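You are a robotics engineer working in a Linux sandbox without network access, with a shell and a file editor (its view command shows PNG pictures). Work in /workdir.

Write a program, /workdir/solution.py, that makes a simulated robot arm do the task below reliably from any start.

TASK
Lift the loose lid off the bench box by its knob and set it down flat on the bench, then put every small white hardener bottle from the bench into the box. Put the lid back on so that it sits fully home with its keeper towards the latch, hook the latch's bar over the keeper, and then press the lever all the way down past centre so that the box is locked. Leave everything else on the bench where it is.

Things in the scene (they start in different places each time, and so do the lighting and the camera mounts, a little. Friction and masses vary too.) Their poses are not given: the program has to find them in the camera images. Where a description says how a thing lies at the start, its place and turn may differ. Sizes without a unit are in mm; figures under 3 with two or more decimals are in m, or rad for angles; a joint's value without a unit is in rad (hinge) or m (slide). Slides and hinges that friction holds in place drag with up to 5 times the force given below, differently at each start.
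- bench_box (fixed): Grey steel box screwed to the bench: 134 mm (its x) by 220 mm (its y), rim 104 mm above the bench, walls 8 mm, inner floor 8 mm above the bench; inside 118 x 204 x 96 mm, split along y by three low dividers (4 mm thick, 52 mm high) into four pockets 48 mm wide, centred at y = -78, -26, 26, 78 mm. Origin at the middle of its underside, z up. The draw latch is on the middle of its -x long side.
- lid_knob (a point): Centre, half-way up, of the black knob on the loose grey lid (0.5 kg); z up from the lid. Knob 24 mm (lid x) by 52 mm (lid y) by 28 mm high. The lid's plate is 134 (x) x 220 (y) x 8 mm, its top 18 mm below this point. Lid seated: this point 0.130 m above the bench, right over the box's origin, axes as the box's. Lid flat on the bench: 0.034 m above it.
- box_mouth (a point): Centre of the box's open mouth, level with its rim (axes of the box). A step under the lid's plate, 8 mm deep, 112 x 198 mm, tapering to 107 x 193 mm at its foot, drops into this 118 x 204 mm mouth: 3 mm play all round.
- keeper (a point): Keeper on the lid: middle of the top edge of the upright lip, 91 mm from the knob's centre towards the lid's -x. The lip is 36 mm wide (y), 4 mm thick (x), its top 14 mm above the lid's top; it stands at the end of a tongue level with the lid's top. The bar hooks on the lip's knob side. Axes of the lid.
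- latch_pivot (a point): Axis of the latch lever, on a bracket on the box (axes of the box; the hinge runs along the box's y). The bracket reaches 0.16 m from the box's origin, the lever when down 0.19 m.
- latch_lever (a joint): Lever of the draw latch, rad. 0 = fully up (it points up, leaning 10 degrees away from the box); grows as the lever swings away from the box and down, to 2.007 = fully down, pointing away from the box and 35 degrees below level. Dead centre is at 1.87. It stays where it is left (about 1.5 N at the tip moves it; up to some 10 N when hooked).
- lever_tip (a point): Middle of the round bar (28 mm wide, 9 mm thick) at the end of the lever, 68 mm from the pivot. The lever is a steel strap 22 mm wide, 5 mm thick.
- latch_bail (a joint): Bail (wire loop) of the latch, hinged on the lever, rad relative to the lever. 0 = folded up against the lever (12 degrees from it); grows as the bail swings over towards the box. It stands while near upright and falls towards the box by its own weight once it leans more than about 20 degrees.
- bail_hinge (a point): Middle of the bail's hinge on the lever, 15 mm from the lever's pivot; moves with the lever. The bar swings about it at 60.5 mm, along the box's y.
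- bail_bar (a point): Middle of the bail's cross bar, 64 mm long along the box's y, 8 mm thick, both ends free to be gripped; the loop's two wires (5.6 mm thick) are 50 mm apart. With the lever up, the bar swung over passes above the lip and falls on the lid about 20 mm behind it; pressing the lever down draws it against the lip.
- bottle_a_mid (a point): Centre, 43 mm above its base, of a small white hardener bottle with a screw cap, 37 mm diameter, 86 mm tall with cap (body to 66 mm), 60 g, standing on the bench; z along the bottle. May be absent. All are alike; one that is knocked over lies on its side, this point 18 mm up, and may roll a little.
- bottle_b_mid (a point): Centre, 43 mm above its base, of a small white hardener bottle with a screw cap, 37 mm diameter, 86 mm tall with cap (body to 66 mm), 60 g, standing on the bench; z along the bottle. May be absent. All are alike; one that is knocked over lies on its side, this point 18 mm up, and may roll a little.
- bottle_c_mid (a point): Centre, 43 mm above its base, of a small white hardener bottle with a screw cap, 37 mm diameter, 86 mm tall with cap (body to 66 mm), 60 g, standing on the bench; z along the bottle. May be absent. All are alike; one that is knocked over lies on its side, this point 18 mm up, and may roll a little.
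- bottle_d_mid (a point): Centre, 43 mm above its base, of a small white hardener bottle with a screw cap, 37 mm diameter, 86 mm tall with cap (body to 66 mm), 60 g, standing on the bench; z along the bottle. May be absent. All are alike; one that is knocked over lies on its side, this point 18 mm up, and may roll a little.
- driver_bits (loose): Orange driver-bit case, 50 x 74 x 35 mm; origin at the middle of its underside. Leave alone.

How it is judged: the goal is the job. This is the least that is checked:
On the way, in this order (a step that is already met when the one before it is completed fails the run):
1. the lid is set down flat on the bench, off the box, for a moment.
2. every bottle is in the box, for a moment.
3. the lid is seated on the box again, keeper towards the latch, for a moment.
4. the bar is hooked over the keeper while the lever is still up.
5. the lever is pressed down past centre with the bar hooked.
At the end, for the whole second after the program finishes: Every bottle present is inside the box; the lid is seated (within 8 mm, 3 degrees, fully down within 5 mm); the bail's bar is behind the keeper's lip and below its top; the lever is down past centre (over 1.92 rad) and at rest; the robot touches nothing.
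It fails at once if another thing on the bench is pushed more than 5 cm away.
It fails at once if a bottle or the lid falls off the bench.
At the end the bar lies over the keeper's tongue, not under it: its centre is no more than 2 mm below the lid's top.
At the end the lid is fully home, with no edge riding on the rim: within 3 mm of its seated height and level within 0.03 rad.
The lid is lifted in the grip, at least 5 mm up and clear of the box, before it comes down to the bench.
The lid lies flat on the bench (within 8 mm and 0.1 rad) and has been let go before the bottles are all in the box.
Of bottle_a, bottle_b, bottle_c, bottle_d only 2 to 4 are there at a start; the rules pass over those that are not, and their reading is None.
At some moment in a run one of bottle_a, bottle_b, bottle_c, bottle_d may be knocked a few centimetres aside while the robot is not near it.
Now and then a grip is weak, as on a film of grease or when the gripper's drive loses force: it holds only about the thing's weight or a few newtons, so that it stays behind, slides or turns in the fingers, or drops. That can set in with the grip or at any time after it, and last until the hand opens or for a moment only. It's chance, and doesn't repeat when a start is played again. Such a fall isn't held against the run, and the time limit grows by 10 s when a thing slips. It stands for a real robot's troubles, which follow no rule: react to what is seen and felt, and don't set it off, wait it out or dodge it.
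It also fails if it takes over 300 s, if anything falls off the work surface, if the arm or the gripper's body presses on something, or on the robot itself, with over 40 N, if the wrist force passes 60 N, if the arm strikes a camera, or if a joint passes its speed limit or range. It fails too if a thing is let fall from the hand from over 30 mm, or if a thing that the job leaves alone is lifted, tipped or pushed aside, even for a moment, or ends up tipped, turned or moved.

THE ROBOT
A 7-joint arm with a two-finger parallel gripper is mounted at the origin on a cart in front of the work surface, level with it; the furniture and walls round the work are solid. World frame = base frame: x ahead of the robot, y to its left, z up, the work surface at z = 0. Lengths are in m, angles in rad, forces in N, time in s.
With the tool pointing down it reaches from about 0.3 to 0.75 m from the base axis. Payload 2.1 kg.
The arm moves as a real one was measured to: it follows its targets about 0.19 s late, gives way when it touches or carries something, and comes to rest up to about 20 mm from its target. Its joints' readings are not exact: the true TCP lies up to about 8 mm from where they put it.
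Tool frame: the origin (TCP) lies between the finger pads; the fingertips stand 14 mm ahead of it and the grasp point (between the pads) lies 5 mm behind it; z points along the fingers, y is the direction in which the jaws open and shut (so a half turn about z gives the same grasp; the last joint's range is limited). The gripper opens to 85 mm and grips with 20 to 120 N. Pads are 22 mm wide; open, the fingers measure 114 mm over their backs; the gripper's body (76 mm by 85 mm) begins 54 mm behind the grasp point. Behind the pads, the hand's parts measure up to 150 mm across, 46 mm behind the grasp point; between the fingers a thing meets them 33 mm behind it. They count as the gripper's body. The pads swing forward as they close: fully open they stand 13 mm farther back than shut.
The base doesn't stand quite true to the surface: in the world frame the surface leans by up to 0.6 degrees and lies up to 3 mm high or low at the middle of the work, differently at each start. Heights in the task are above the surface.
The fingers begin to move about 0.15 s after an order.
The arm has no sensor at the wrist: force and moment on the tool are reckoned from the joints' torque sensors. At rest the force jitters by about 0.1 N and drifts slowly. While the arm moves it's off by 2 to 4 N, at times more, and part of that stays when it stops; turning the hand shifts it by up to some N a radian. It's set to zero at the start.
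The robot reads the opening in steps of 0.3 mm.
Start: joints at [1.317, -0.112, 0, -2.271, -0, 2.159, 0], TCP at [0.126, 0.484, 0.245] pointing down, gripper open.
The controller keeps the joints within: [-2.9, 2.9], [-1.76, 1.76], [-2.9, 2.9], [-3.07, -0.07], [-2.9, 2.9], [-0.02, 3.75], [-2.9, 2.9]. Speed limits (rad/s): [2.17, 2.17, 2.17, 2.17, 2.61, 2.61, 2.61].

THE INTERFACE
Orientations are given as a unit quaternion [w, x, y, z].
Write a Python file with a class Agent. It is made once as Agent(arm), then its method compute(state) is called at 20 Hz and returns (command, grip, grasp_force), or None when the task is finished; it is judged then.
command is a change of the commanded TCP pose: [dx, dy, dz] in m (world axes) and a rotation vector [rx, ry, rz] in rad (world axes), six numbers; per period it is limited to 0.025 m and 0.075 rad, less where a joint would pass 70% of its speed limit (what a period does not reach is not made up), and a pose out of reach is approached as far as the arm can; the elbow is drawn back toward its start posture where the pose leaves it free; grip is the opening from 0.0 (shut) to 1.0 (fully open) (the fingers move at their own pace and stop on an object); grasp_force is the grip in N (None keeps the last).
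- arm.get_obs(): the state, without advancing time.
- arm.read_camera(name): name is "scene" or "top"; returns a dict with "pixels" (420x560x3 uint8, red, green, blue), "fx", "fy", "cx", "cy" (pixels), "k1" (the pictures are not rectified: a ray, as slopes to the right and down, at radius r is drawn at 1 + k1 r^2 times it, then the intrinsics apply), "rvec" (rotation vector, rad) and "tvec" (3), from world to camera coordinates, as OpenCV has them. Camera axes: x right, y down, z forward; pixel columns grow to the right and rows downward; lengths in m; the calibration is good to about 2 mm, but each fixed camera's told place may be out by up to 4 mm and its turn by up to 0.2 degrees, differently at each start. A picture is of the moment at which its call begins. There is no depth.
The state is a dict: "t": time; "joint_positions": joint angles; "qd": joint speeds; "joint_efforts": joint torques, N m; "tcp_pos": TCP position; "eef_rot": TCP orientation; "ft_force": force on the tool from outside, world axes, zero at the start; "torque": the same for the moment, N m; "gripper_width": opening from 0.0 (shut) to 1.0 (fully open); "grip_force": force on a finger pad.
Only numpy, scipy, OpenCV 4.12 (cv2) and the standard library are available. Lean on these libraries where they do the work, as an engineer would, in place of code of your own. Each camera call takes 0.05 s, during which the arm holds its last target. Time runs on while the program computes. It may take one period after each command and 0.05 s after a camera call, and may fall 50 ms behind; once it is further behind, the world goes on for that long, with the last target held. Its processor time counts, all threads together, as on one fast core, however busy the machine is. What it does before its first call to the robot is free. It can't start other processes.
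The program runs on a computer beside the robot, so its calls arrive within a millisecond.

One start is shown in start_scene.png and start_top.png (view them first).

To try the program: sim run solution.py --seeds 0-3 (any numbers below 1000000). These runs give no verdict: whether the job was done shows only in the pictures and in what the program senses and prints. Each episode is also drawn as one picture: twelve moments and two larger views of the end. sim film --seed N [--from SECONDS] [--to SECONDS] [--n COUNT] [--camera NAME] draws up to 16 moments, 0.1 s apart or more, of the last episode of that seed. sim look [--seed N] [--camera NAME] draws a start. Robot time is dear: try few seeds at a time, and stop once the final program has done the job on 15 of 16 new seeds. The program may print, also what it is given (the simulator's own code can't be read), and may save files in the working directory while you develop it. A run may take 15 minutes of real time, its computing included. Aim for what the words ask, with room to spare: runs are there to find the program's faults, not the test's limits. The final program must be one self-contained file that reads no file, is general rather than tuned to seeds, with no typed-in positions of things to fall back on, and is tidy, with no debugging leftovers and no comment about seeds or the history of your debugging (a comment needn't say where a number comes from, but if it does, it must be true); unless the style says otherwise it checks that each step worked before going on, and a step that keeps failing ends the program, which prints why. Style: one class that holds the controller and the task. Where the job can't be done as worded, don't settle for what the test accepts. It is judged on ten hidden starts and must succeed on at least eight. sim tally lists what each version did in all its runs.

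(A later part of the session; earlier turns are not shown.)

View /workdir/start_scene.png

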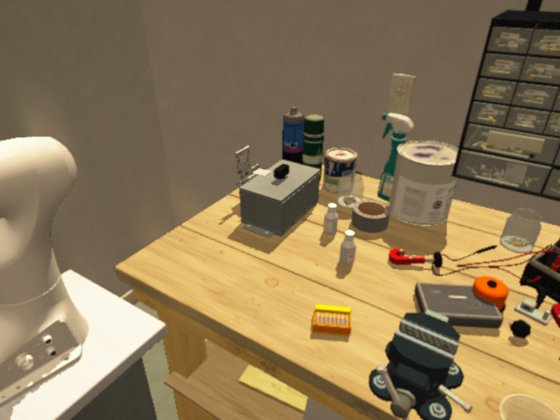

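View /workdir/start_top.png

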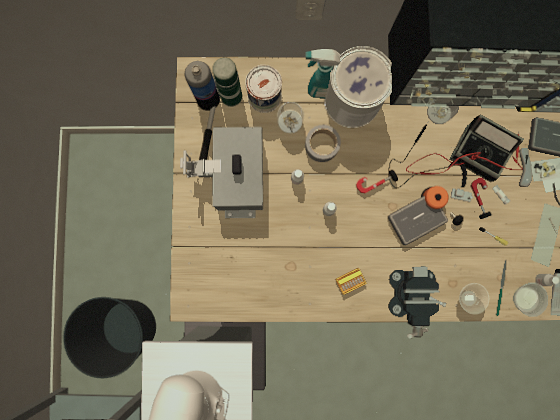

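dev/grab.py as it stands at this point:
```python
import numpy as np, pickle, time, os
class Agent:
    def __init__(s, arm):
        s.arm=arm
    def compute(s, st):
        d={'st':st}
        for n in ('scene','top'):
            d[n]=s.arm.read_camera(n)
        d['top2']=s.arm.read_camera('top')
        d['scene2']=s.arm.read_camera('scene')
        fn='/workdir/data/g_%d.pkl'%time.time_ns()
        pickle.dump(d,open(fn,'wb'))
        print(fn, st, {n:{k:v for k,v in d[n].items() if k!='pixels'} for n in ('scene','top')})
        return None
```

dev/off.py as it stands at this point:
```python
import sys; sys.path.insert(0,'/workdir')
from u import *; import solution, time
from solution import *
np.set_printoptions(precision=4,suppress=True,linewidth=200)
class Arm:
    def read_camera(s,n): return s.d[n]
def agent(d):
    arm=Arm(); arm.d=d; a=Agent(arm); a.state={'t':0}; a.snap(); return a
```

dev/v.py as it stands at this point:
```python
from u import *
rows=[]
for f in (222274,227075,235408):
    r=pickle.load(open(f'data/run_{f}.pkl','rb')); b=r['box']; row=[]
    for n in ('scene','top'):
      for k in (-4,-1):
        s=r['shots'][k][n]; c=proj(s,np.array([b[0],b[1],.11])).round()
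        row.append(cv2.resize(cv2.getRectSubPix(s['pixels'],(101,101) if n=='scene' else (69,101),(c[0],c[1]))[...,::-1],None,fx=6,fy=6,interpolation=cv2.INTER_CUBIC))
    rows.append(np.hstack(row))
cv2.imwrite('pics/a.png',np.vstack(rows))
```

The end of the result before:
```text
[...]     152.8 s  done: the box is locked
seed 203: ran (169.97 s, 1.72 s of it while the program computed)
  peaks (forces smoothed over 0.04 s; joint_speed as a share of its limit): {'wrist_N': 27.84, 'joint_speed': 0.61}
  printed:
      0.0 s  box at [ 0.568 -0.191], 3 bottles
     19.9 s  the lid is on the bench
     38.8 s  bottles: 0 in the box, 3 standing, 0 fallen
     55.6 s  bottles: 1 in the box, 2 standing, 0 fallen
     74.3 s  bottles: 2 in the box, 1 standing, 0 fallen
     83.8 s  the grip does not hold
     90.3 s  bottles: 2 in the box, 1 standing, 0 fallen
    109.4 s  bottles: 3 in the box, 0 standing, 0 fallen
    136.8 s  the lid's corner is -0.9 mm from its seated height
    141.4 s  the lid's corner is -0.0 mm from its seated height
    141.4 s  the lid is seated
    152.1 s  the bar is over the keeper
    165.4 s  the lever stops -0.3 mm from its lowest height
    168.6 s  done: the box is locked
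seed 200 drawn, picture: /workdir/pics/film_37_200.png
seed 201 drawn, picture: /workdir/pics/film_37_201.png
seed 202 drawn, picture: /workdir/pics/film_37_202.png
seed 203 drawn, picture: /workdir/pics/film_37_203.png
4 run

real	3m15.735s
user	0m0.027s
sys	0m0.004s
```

```bash
cd /workdir; cat > dev/ends.py <<'E'
import cv2,sys,glob,numpy as np
cols=[]
for s in sys.argv[1:]:
    im=cv2.imread(sorted(glob.glob(f'pics/film_*_{s}.png'))[-1])
    a=cv2.resize(im[60:200,90:260],(480,395),interpolation=cv2.INTER_CUBIC); cv2.putText(a,s+' start',(5,25),0,.8,(0,255,255),2)
    b=cv2.resize(im[780:1010,180:460],(480,395),interpolation=cv2.INTER_CUBIC); c=cv2.resize(im[795:1075,780:1120],(480,395),interpolation=cv2.INTER_CUBIC)
    cols.append(np.vstack([a,c,b]))
cv2.imwrite('pics/a.png',np.hstack(cols))
E
python3 dev/ends.py 200 201 202 203; sim run solution.py --seeds 204-207
```

View /workdir/pics/a.png

```text
seed 204: ran (152.62 s, 1.38 s of it while the program computed)
  peaks (forces smoothed over 0.04 s; joint_speed as a share of its limit): {'wrist_N': 28.9, 'joint_speed': 0.61}
  printed:
      0.0 s  box at [ 0.621 -0.13 ], 3 bottles
     20.2 s  the lid is on the bench
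     38.2 s  bottles: 0 in the box, 3 standing, 0 fallen
     54.9 s  bottles: 1 in the box, 2 standing, 0 fallen
     74.9 s  bottles: 2 in the box, 1 standing, 0 fallen
     92.4 s  bottles: 3 in the box, 0 standing, 0 fallen
    119.0 s  the lid's corner is -0.1 mm from its seated height
    123.2 s  the lid's corner is -0.3 mm from its seated height
    123.2 s  the lid is seated
    133.9 s  the bar is over the keeper
    148.0 s  the lever stops 0.6 mm from its lowest height
    151.2 s  done: the box is locked
seed 205: ran (1.92 s, 0.53 s of it while the program computed)
  peaks (forces smoothed over 0.04 s; joint_speed as a share of its limit): {'wrist_N': 0.03, 'joint_speed': 0.0}
  printed:
      0.0 s  stopping: no bottle is to be seen on the bench
seed 206: ran (162.07 s, 1.42 s of it while the program computed)
  peaks (forces smoothed over 0.04 s; joint_speed as a share of its limit): {'wrist_N': 30.46, 'joint_speed': 0.64}
  printed:
      0.0 s  box at [ 0.591 -0.174], 3 bottles
     20.9 s  the lid is on the bench
     38.8 s  bottles: 0 in the box, 3 standing, 0 fallen
     58.5 s  bottles: 1 in the box, 2 standing, 0 fallen
     78.6 s  bottles: 2 in the box, 1 standing, 0 fallen
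    100.1 s  bottles: 3 in the box, 0 standing, 0 fallen
    129.1 s  the lid's corner is -0.9 mm from its seated height
    133.4 s  the lid's corner is 0.3 mm from its seated height
    133.4 s  the lid is seated
    144.0 s  the bar is over the keeper
    157.5 s  the lever stops 1.2 mm from its lowest height
    160.7 s  done: the box is locked
seed 207: ran (137.31 s, 1.56 s of it while the program computed)
  peaks (forces smoothed over 0.04 s; joint_speed as a share of its limit): {'wrist_N': 27.07, 'joint_speed': 0.69}
  printed:
      0.0 s  box at [ 0.544 -0.156], 2 bottles
     20.1 s  the lid is on the bench
     38.0 s  bottles: 0 in the box, 2 standing, 0 fallen
     57.0 s  bottles: 1 in the box, 1 standing, 0 fallen
     76.2 s  bottles: 2 in the box, 0 standing, 0 fallen
    104.9 s  the lid's corner is 0.1 mm from its seated height
    109.1 s  the lid's corner is -0.8 mm from its seated height
    109.1 s  the lid is seated
    119.6 s  the bar is over the keeper
    132.9 s  the lever stops -0.9 mm from its lowest height
    135.9 s  done: the box is locked
seed 204 drawn, picture: /workdir/pics/film_41_204.png
seed 206 drawn, picture: /workdir/pics/film_41_206.png
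seed 207 drawn, picture: /workdir/pics/film_41_207.png
4 run
```

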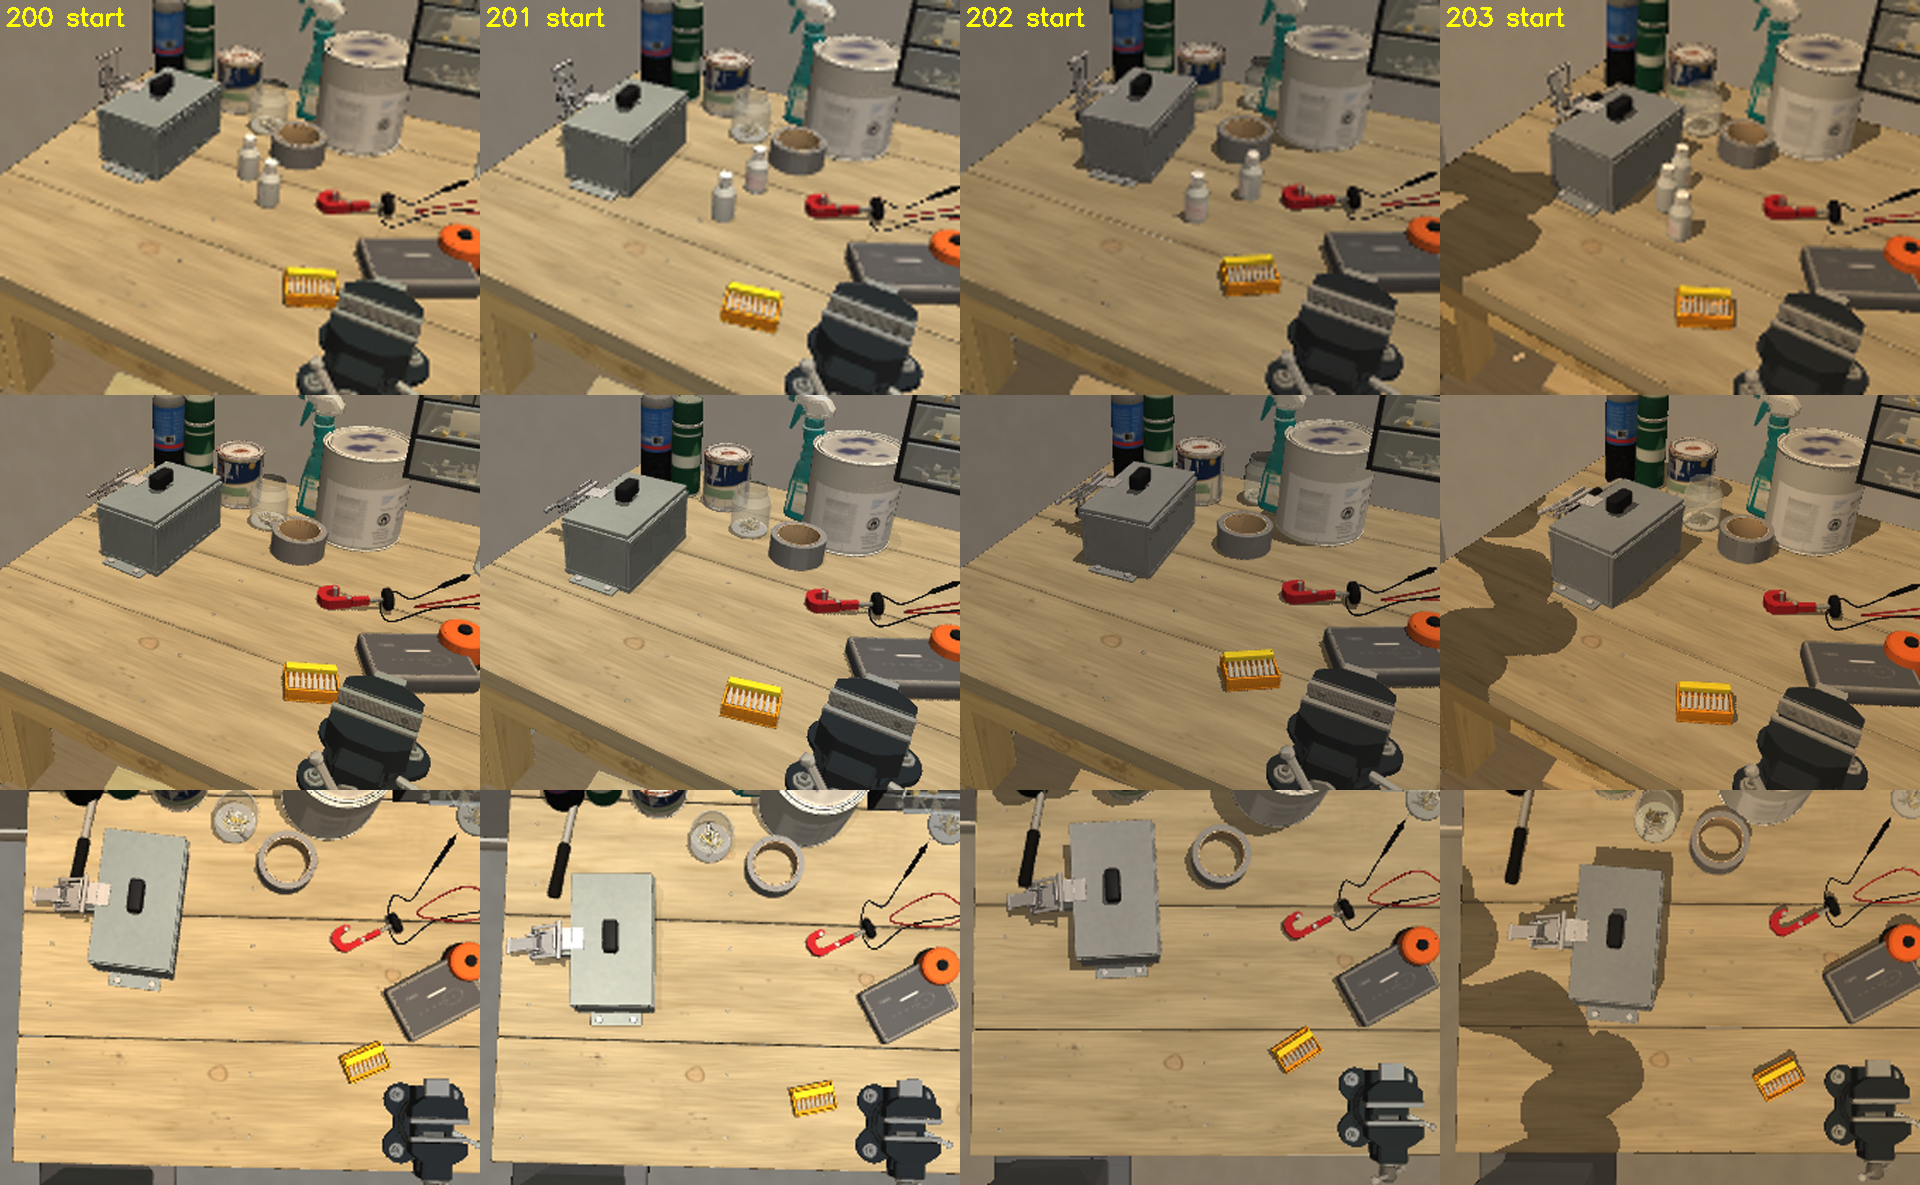

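```bash
cd /workdir; sed -i 's/print(fn, st.*/print(fn)/; /top2\|scene2/d' dev/grab.py; sim run dev/grab.py --seeds 205,300-338 > dev/grab.out; python3 - <<'E'
import re,os
t=open('dev/grab.out').read()
for s,f in re.findall(r'seed (\d+): ran.*?(/workdir/data/g_\d+\.pkl)',t,re.S): os.rename(f,f'data/s{s}.pkl')
E
cat > dev/t7.py <<'E'
from off import *
S=[205]+list(range(300,339))+list(range(12)); ims=[]
for i in S:
    arm=Arm(); arm.d=load(i); a=Agent(arm); a.state={'t':0}; a.say=lambda s:0
    im=arm.d['top']['pixels'][...,::-1].copy()
    try:
        a.survey(); print(i,'wood %.2f %.0f'%(a.wood,a.wood_light),a.bottle_count,a.lid[[0,1,3]],'%.2f %.2f'%(a.plate_score(a.top,a.lid,.002),a.plate_score(a.scene,a.lid,.004)),a.scene_shift.round(1),a.in_box_frame(a.lid_place[:3])[:2],'bar %.2f'%a.bar_contrast)
        for b in a.standing_bottles(): cv2.circle(im,tuple(a.project(a.top,b+[0,0,.05]).round().astype(int)),11,(0,0,255))
        for p in (a.lid,a.lid_place): cv2.polylines(im,[a.project(a.top,a.place(p,np.c_[LID_SHAPE,np.full(8,-.018)])).round().astype(np.int32)],True,(255,0,0))
    except RuntimeError as e: print(i,'wood %.2f %.0f'%(a.wood,a.wood_light),e)
    im=im[85:335,160:410].copy(); cv2.putText(im,str(i),(5,20),0,.6,(0,255,255),2); ims.append(im)
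cv2.imwrite('pics/a.png',np.vstack([np.hstack(ims[i:i+8]) for i in range(0,40,8)]))
E
python3 dev/t7.py
```

View /workdir/pics/a.png

```text
205 wood 0.32 141 no bottle is to be seen on the bench
300 wood 0.32 164 4 [ 0.5504 -0.1794 -1.6467] 0.50 0.60 [-0.5  0.5] [ 0.0901 -0.2283] bar 0.58
301 wood 0.33 155 4 [ 0.5876 -0.1412 -1.4429] 0.41 0.40 [-0.2 -0.2] [-0.0402 -0.2404] bar 0.50
302 wood 0.35 172 4 [ 0.6267 -0.1362 -1.5396] 0.37 0.60 [-2.6  1.3] [ 0.0277 -0.2597] bar 0.48
303 wood 0.26 174 3 [ 0.581  -0.1696 -1.6404] 0.37 0.49 [0.2 1.7] [ 0.0918 -0.2472] bar 0.89
304 wood 0.31 148 4 [ 0.6113 -0.1511 -1.5298] 0.42 0.53 [2.2 0.6] [ 0.0026 -0.2516] bar 0.54
305 wood 0.25 167 4 [ 0.6125 -0.1584 -1.5542] 0.49 0.57 [-0.9  0.3] [ 0.0014 -0.2526] bar 0.63
306 wood 0.34 153 3 [ 0.5735 -0.1534 -1.4611] 0.44 0.60 [0.  0.3] [-0.0071 -0.2341] bar 0.73
307 wood 0.32 158 1 [ 0.5576 -0.1129 -1.4527] 0.44 0.53 [-1.   2.3] [ 0.1674 -0.2108] bar 0.34
308 wood 0.34 160 3 [ 0.5772 -0.1697 -1.5754] 0.44 0.60 [ 0.6 -0.2] [ 0.0034 -0.2372] bar 0.52
309 wood 0.32 169 4 [ 0.5782 -0.1418 -1.5429] 0.43 0.63 [-1.8 -0.2] [ 0.0037 -0.2344] bar 0.24
310 wood 0.32 145 3 [ 0.6055 -0.1005 -1.5125] 0.43 0.48 [-0.7  1.6] [ 0.001 -0.25 ] bar 0.37
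311 wood 0.29 148 2 [ 0.5869 -0.1654 -1.52  ] 0.43 0.50 [-1.  -0.5] [ 0.0187 -0.2361] bar 0.62
312 wood 0.25 169 2 [ 0.6457 -0.1338 -1.7117] 0.35 0.42 [-1.   0.4] [ 0.022  -0.2814] bar 0.61
313 wood 0.29 165 2 [ 0.6066 -0.1751 -1.5921] 0.47 0.61 [3.9 1.8] [ 0.0065 -0.2625] bar 0.59
314 wood 0.30 162 3 [ 0.6162 -0.1607 -1.5465] 0.51 0.61 [-1.6 -0. ] [ 0.0692 -0.2499] bar 0.44
315 wood 0.38 154 4 [ 0.5576 -0.1155 -1.5017] 0.50 0.50 [1.  0.2] [ 0.0206 -0.2316] bar 0.67
316 wood 0.31 164 4 [ 0.5867 -0.1657 -1.5805] 0.53 0.42 [-0.2  1. ] [-0.0153 -0.2469] bar 0.59
317 wood 0.37 169 3 [ 0.6188 -0.1754 -1.4719] 0.40 0.42 [1.1 1.2] [-0.001 -0.26 ] bar 0.80
318 wood 0.22 170 4 [ 0.6539 -0.1644 -1.6866] 0.34 0.46 [0.8 0.9] [ 0.0079 -0.2789] bar 0.90
319 wood 0.30 162 2 [ 0.6377 -0.1194 -1.6367] 0.43 0.43 [1.8 1.3] [ 0.0192 -0.2811] bar 0.42
320 wood 0.35 171 3 [ 0.5964 -0.1599 -1.5269] 0.39 0.54 [0.4 0.2] [ 0.0008 -0.2567] bar 0.58
321 wood 0.33 152 2 [ 0.6184 -0.1498 -1.5078] 0.43 0.48 [ 2.  -0.8] [ 0.0259 -0.2605] bar 0.58
322 wood 0.38 156 3 [ 0.6216 -0.1806 -1.6393] 0.39 0.43 [-1.8 -0. ] [ 0.0216 -0.2648] bar 0.79
323 wood 0.31 161 3 [ 0.6207 -0.1471 -1.4939] 0.31 0.48 [-1.5  0.8] [-0.0235 -0.2637] bar 0.64
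324 wood 0.30 181 4 [ 0.6497 -0.1338 -1.6256] 0.37 0.55 [-1.  -0.8] [ 0.0054 -0.2778] bar 0.60
325 wood 0.30 154 4 [ 0.5491 -0.1243 -1.5285] 0.42 0.59 [-2.  -0.5] [ 0.0856 -0.241 ] bar 0.50
326 wood 0.30 169 3 [ 0.5382 -0.1539 -1.4407] 0.48 0.65 [0.8 0.2] [-0.1159 -0.1928] bar 0.73
327 wood 0.28 152 3 [ 0.5587 -0.1945 -1.6859] 0.39 0.30 [ 0.2 -1.7] [-0.04   -0.2329] bar 0.97
328 wood 0.33 160 3 [ 0.6557 -0.1729 -1.5171] 0.38 0.46 [-0.2 -0.1] [-0.0081 -0.2837] bar 0.57
329 wood 0.32 155 4 [ 0.5451 -0.1922 -1.4225] 0.45 0.50 [-2.4 -3.3] [-0.1418 -0.1902] bar 0.53
330 wood 0.35 166 2 [ 0.572  -0.1063 -1.6357] 0.43 0.47 [ 0.  -0.5] [ 0.1206 -0.2247] bar 0.81
331 wood 0.27 156 4 [ 0.6168 -0.1608 -1.6286] 0.47 0.60 [2.1 1.5] [ 0.0263 -0.2597] bar 0.62
332 wood 0.27 159 3 [ 0.5494 -0.1333 -1.5207] 0.41 0.52 [-0.5  0.9] [-0.0166 -0.2249] bar 0.73
333 wood 0.36 163 2 [ 0.6448 -0.1481 -1.4792] 0.47 0.52 [ 0.7 -1.7] [-0.0381 -0.2825] bar 0.31
334 wood 0.26 166 3 [ 0.5798 -0.1336 -1.6216] 0.45 0.59 [-1.7  2. ] [ 0.0104 -0.2356] bar 0.66
335 wood 0.27 169 2 [ 0.6102 -0.1885 -1.6104] 0.60 0.43 [-0.5 -0.9] [ 0.0096 -0.254 ] bar 0.51
336 wood 0.26 173 2 [ 0.6341 -0.1829 -1.707 ] 0.35 0.54 [2.8 1.2] [ 0.1057 -0.2622] bar 0.55
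337 wood 0.33 155 2 [ 0.5958 -0.1459 -1.4422] 0.40 0.48 [-0.2  0.7] [ 0.002  -0.2501] bar 0.68
338 wood 0.29 154 2 [ 0.6155 -0.1578 -1.5322] 0.44 0.52 [-1.2  1.2] [-0.0123 -0.2712] bar 0.43
0 wood 0.29 160 4 [ 0.5608 -0.1644 -1.7168] 0.47 0.53 [ 0.1 -0.3] [-0.0508 -0.2347] bar 0.47
1 wood 0.35 157 2 [ 0.6037 -0.1001 -1.4385] 0.40 0.47 [1.7 0.2] [ 0.0029 -0.2503] bar 0.45
2 wood 0.30 166 4 [ 0.5657 -0.1809 -1.696 ] 0.49 0.62 [-1.8  1.2] [-0.0401 -0.2325] bar 0.50
3 wood 0.28 161 2 [ 0.5892 -0.1901 -1.5435] 0.37 0.63 [-1.7  0.4] [ 0.0034 -0.2374] bar 0.51
4 wood 0.29 176 3 [ 0.6    -0.1465 -1.6944] 0.34 0.38 [-0.  -0.7] [ 0.0008 -0.2539] bar 0.39
5 wood 0.33 173 2 [ 0.6549 -0.1262 -1.6391] 0.39 0.46 [-0.2 -0.1] [ 0.0211 -0.2821] bar 0.66
6 wood 0.28 157 4 [ 0.5817 -0.1466 -1.6031] 0.44 0.45 [-0.7 -1.3] [ 0.0013 -0.2418] bar 0.55
7 wood 0.30 152 3 [ 0.6227 -0.158  -1.6425] 0.39 0.51 [0.1 0.5] [ 0.0174 -0.2702] bar 0.66
8 wood 0.36 175 3 [ 0.5994 -0.1015 -1.4841] 0.38 0.46 [ 0.4 -0.6] [ 0.0006 -0.2524] bar 0.70
9 wood 0.29 170 4 [ 0.6004 -0.1941 -1.4949] 0.34 0.52 [-1.2  0.9] [-0.0332 -0.2506] bar 0.69
10 wood 0.32 165 4 [ 0.6289 -0.1539 -1.6793] 0.45 0.53 [-0.3 -1.1] [ 0.0042 -0.2781] bar 0.41
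11 wood 0.30 159 4 [ 0.6114 -0.183  -1.7114] 0.42 0.50 [0.2 1. ] [-0.0272 -0.2578] bar 0.49
```

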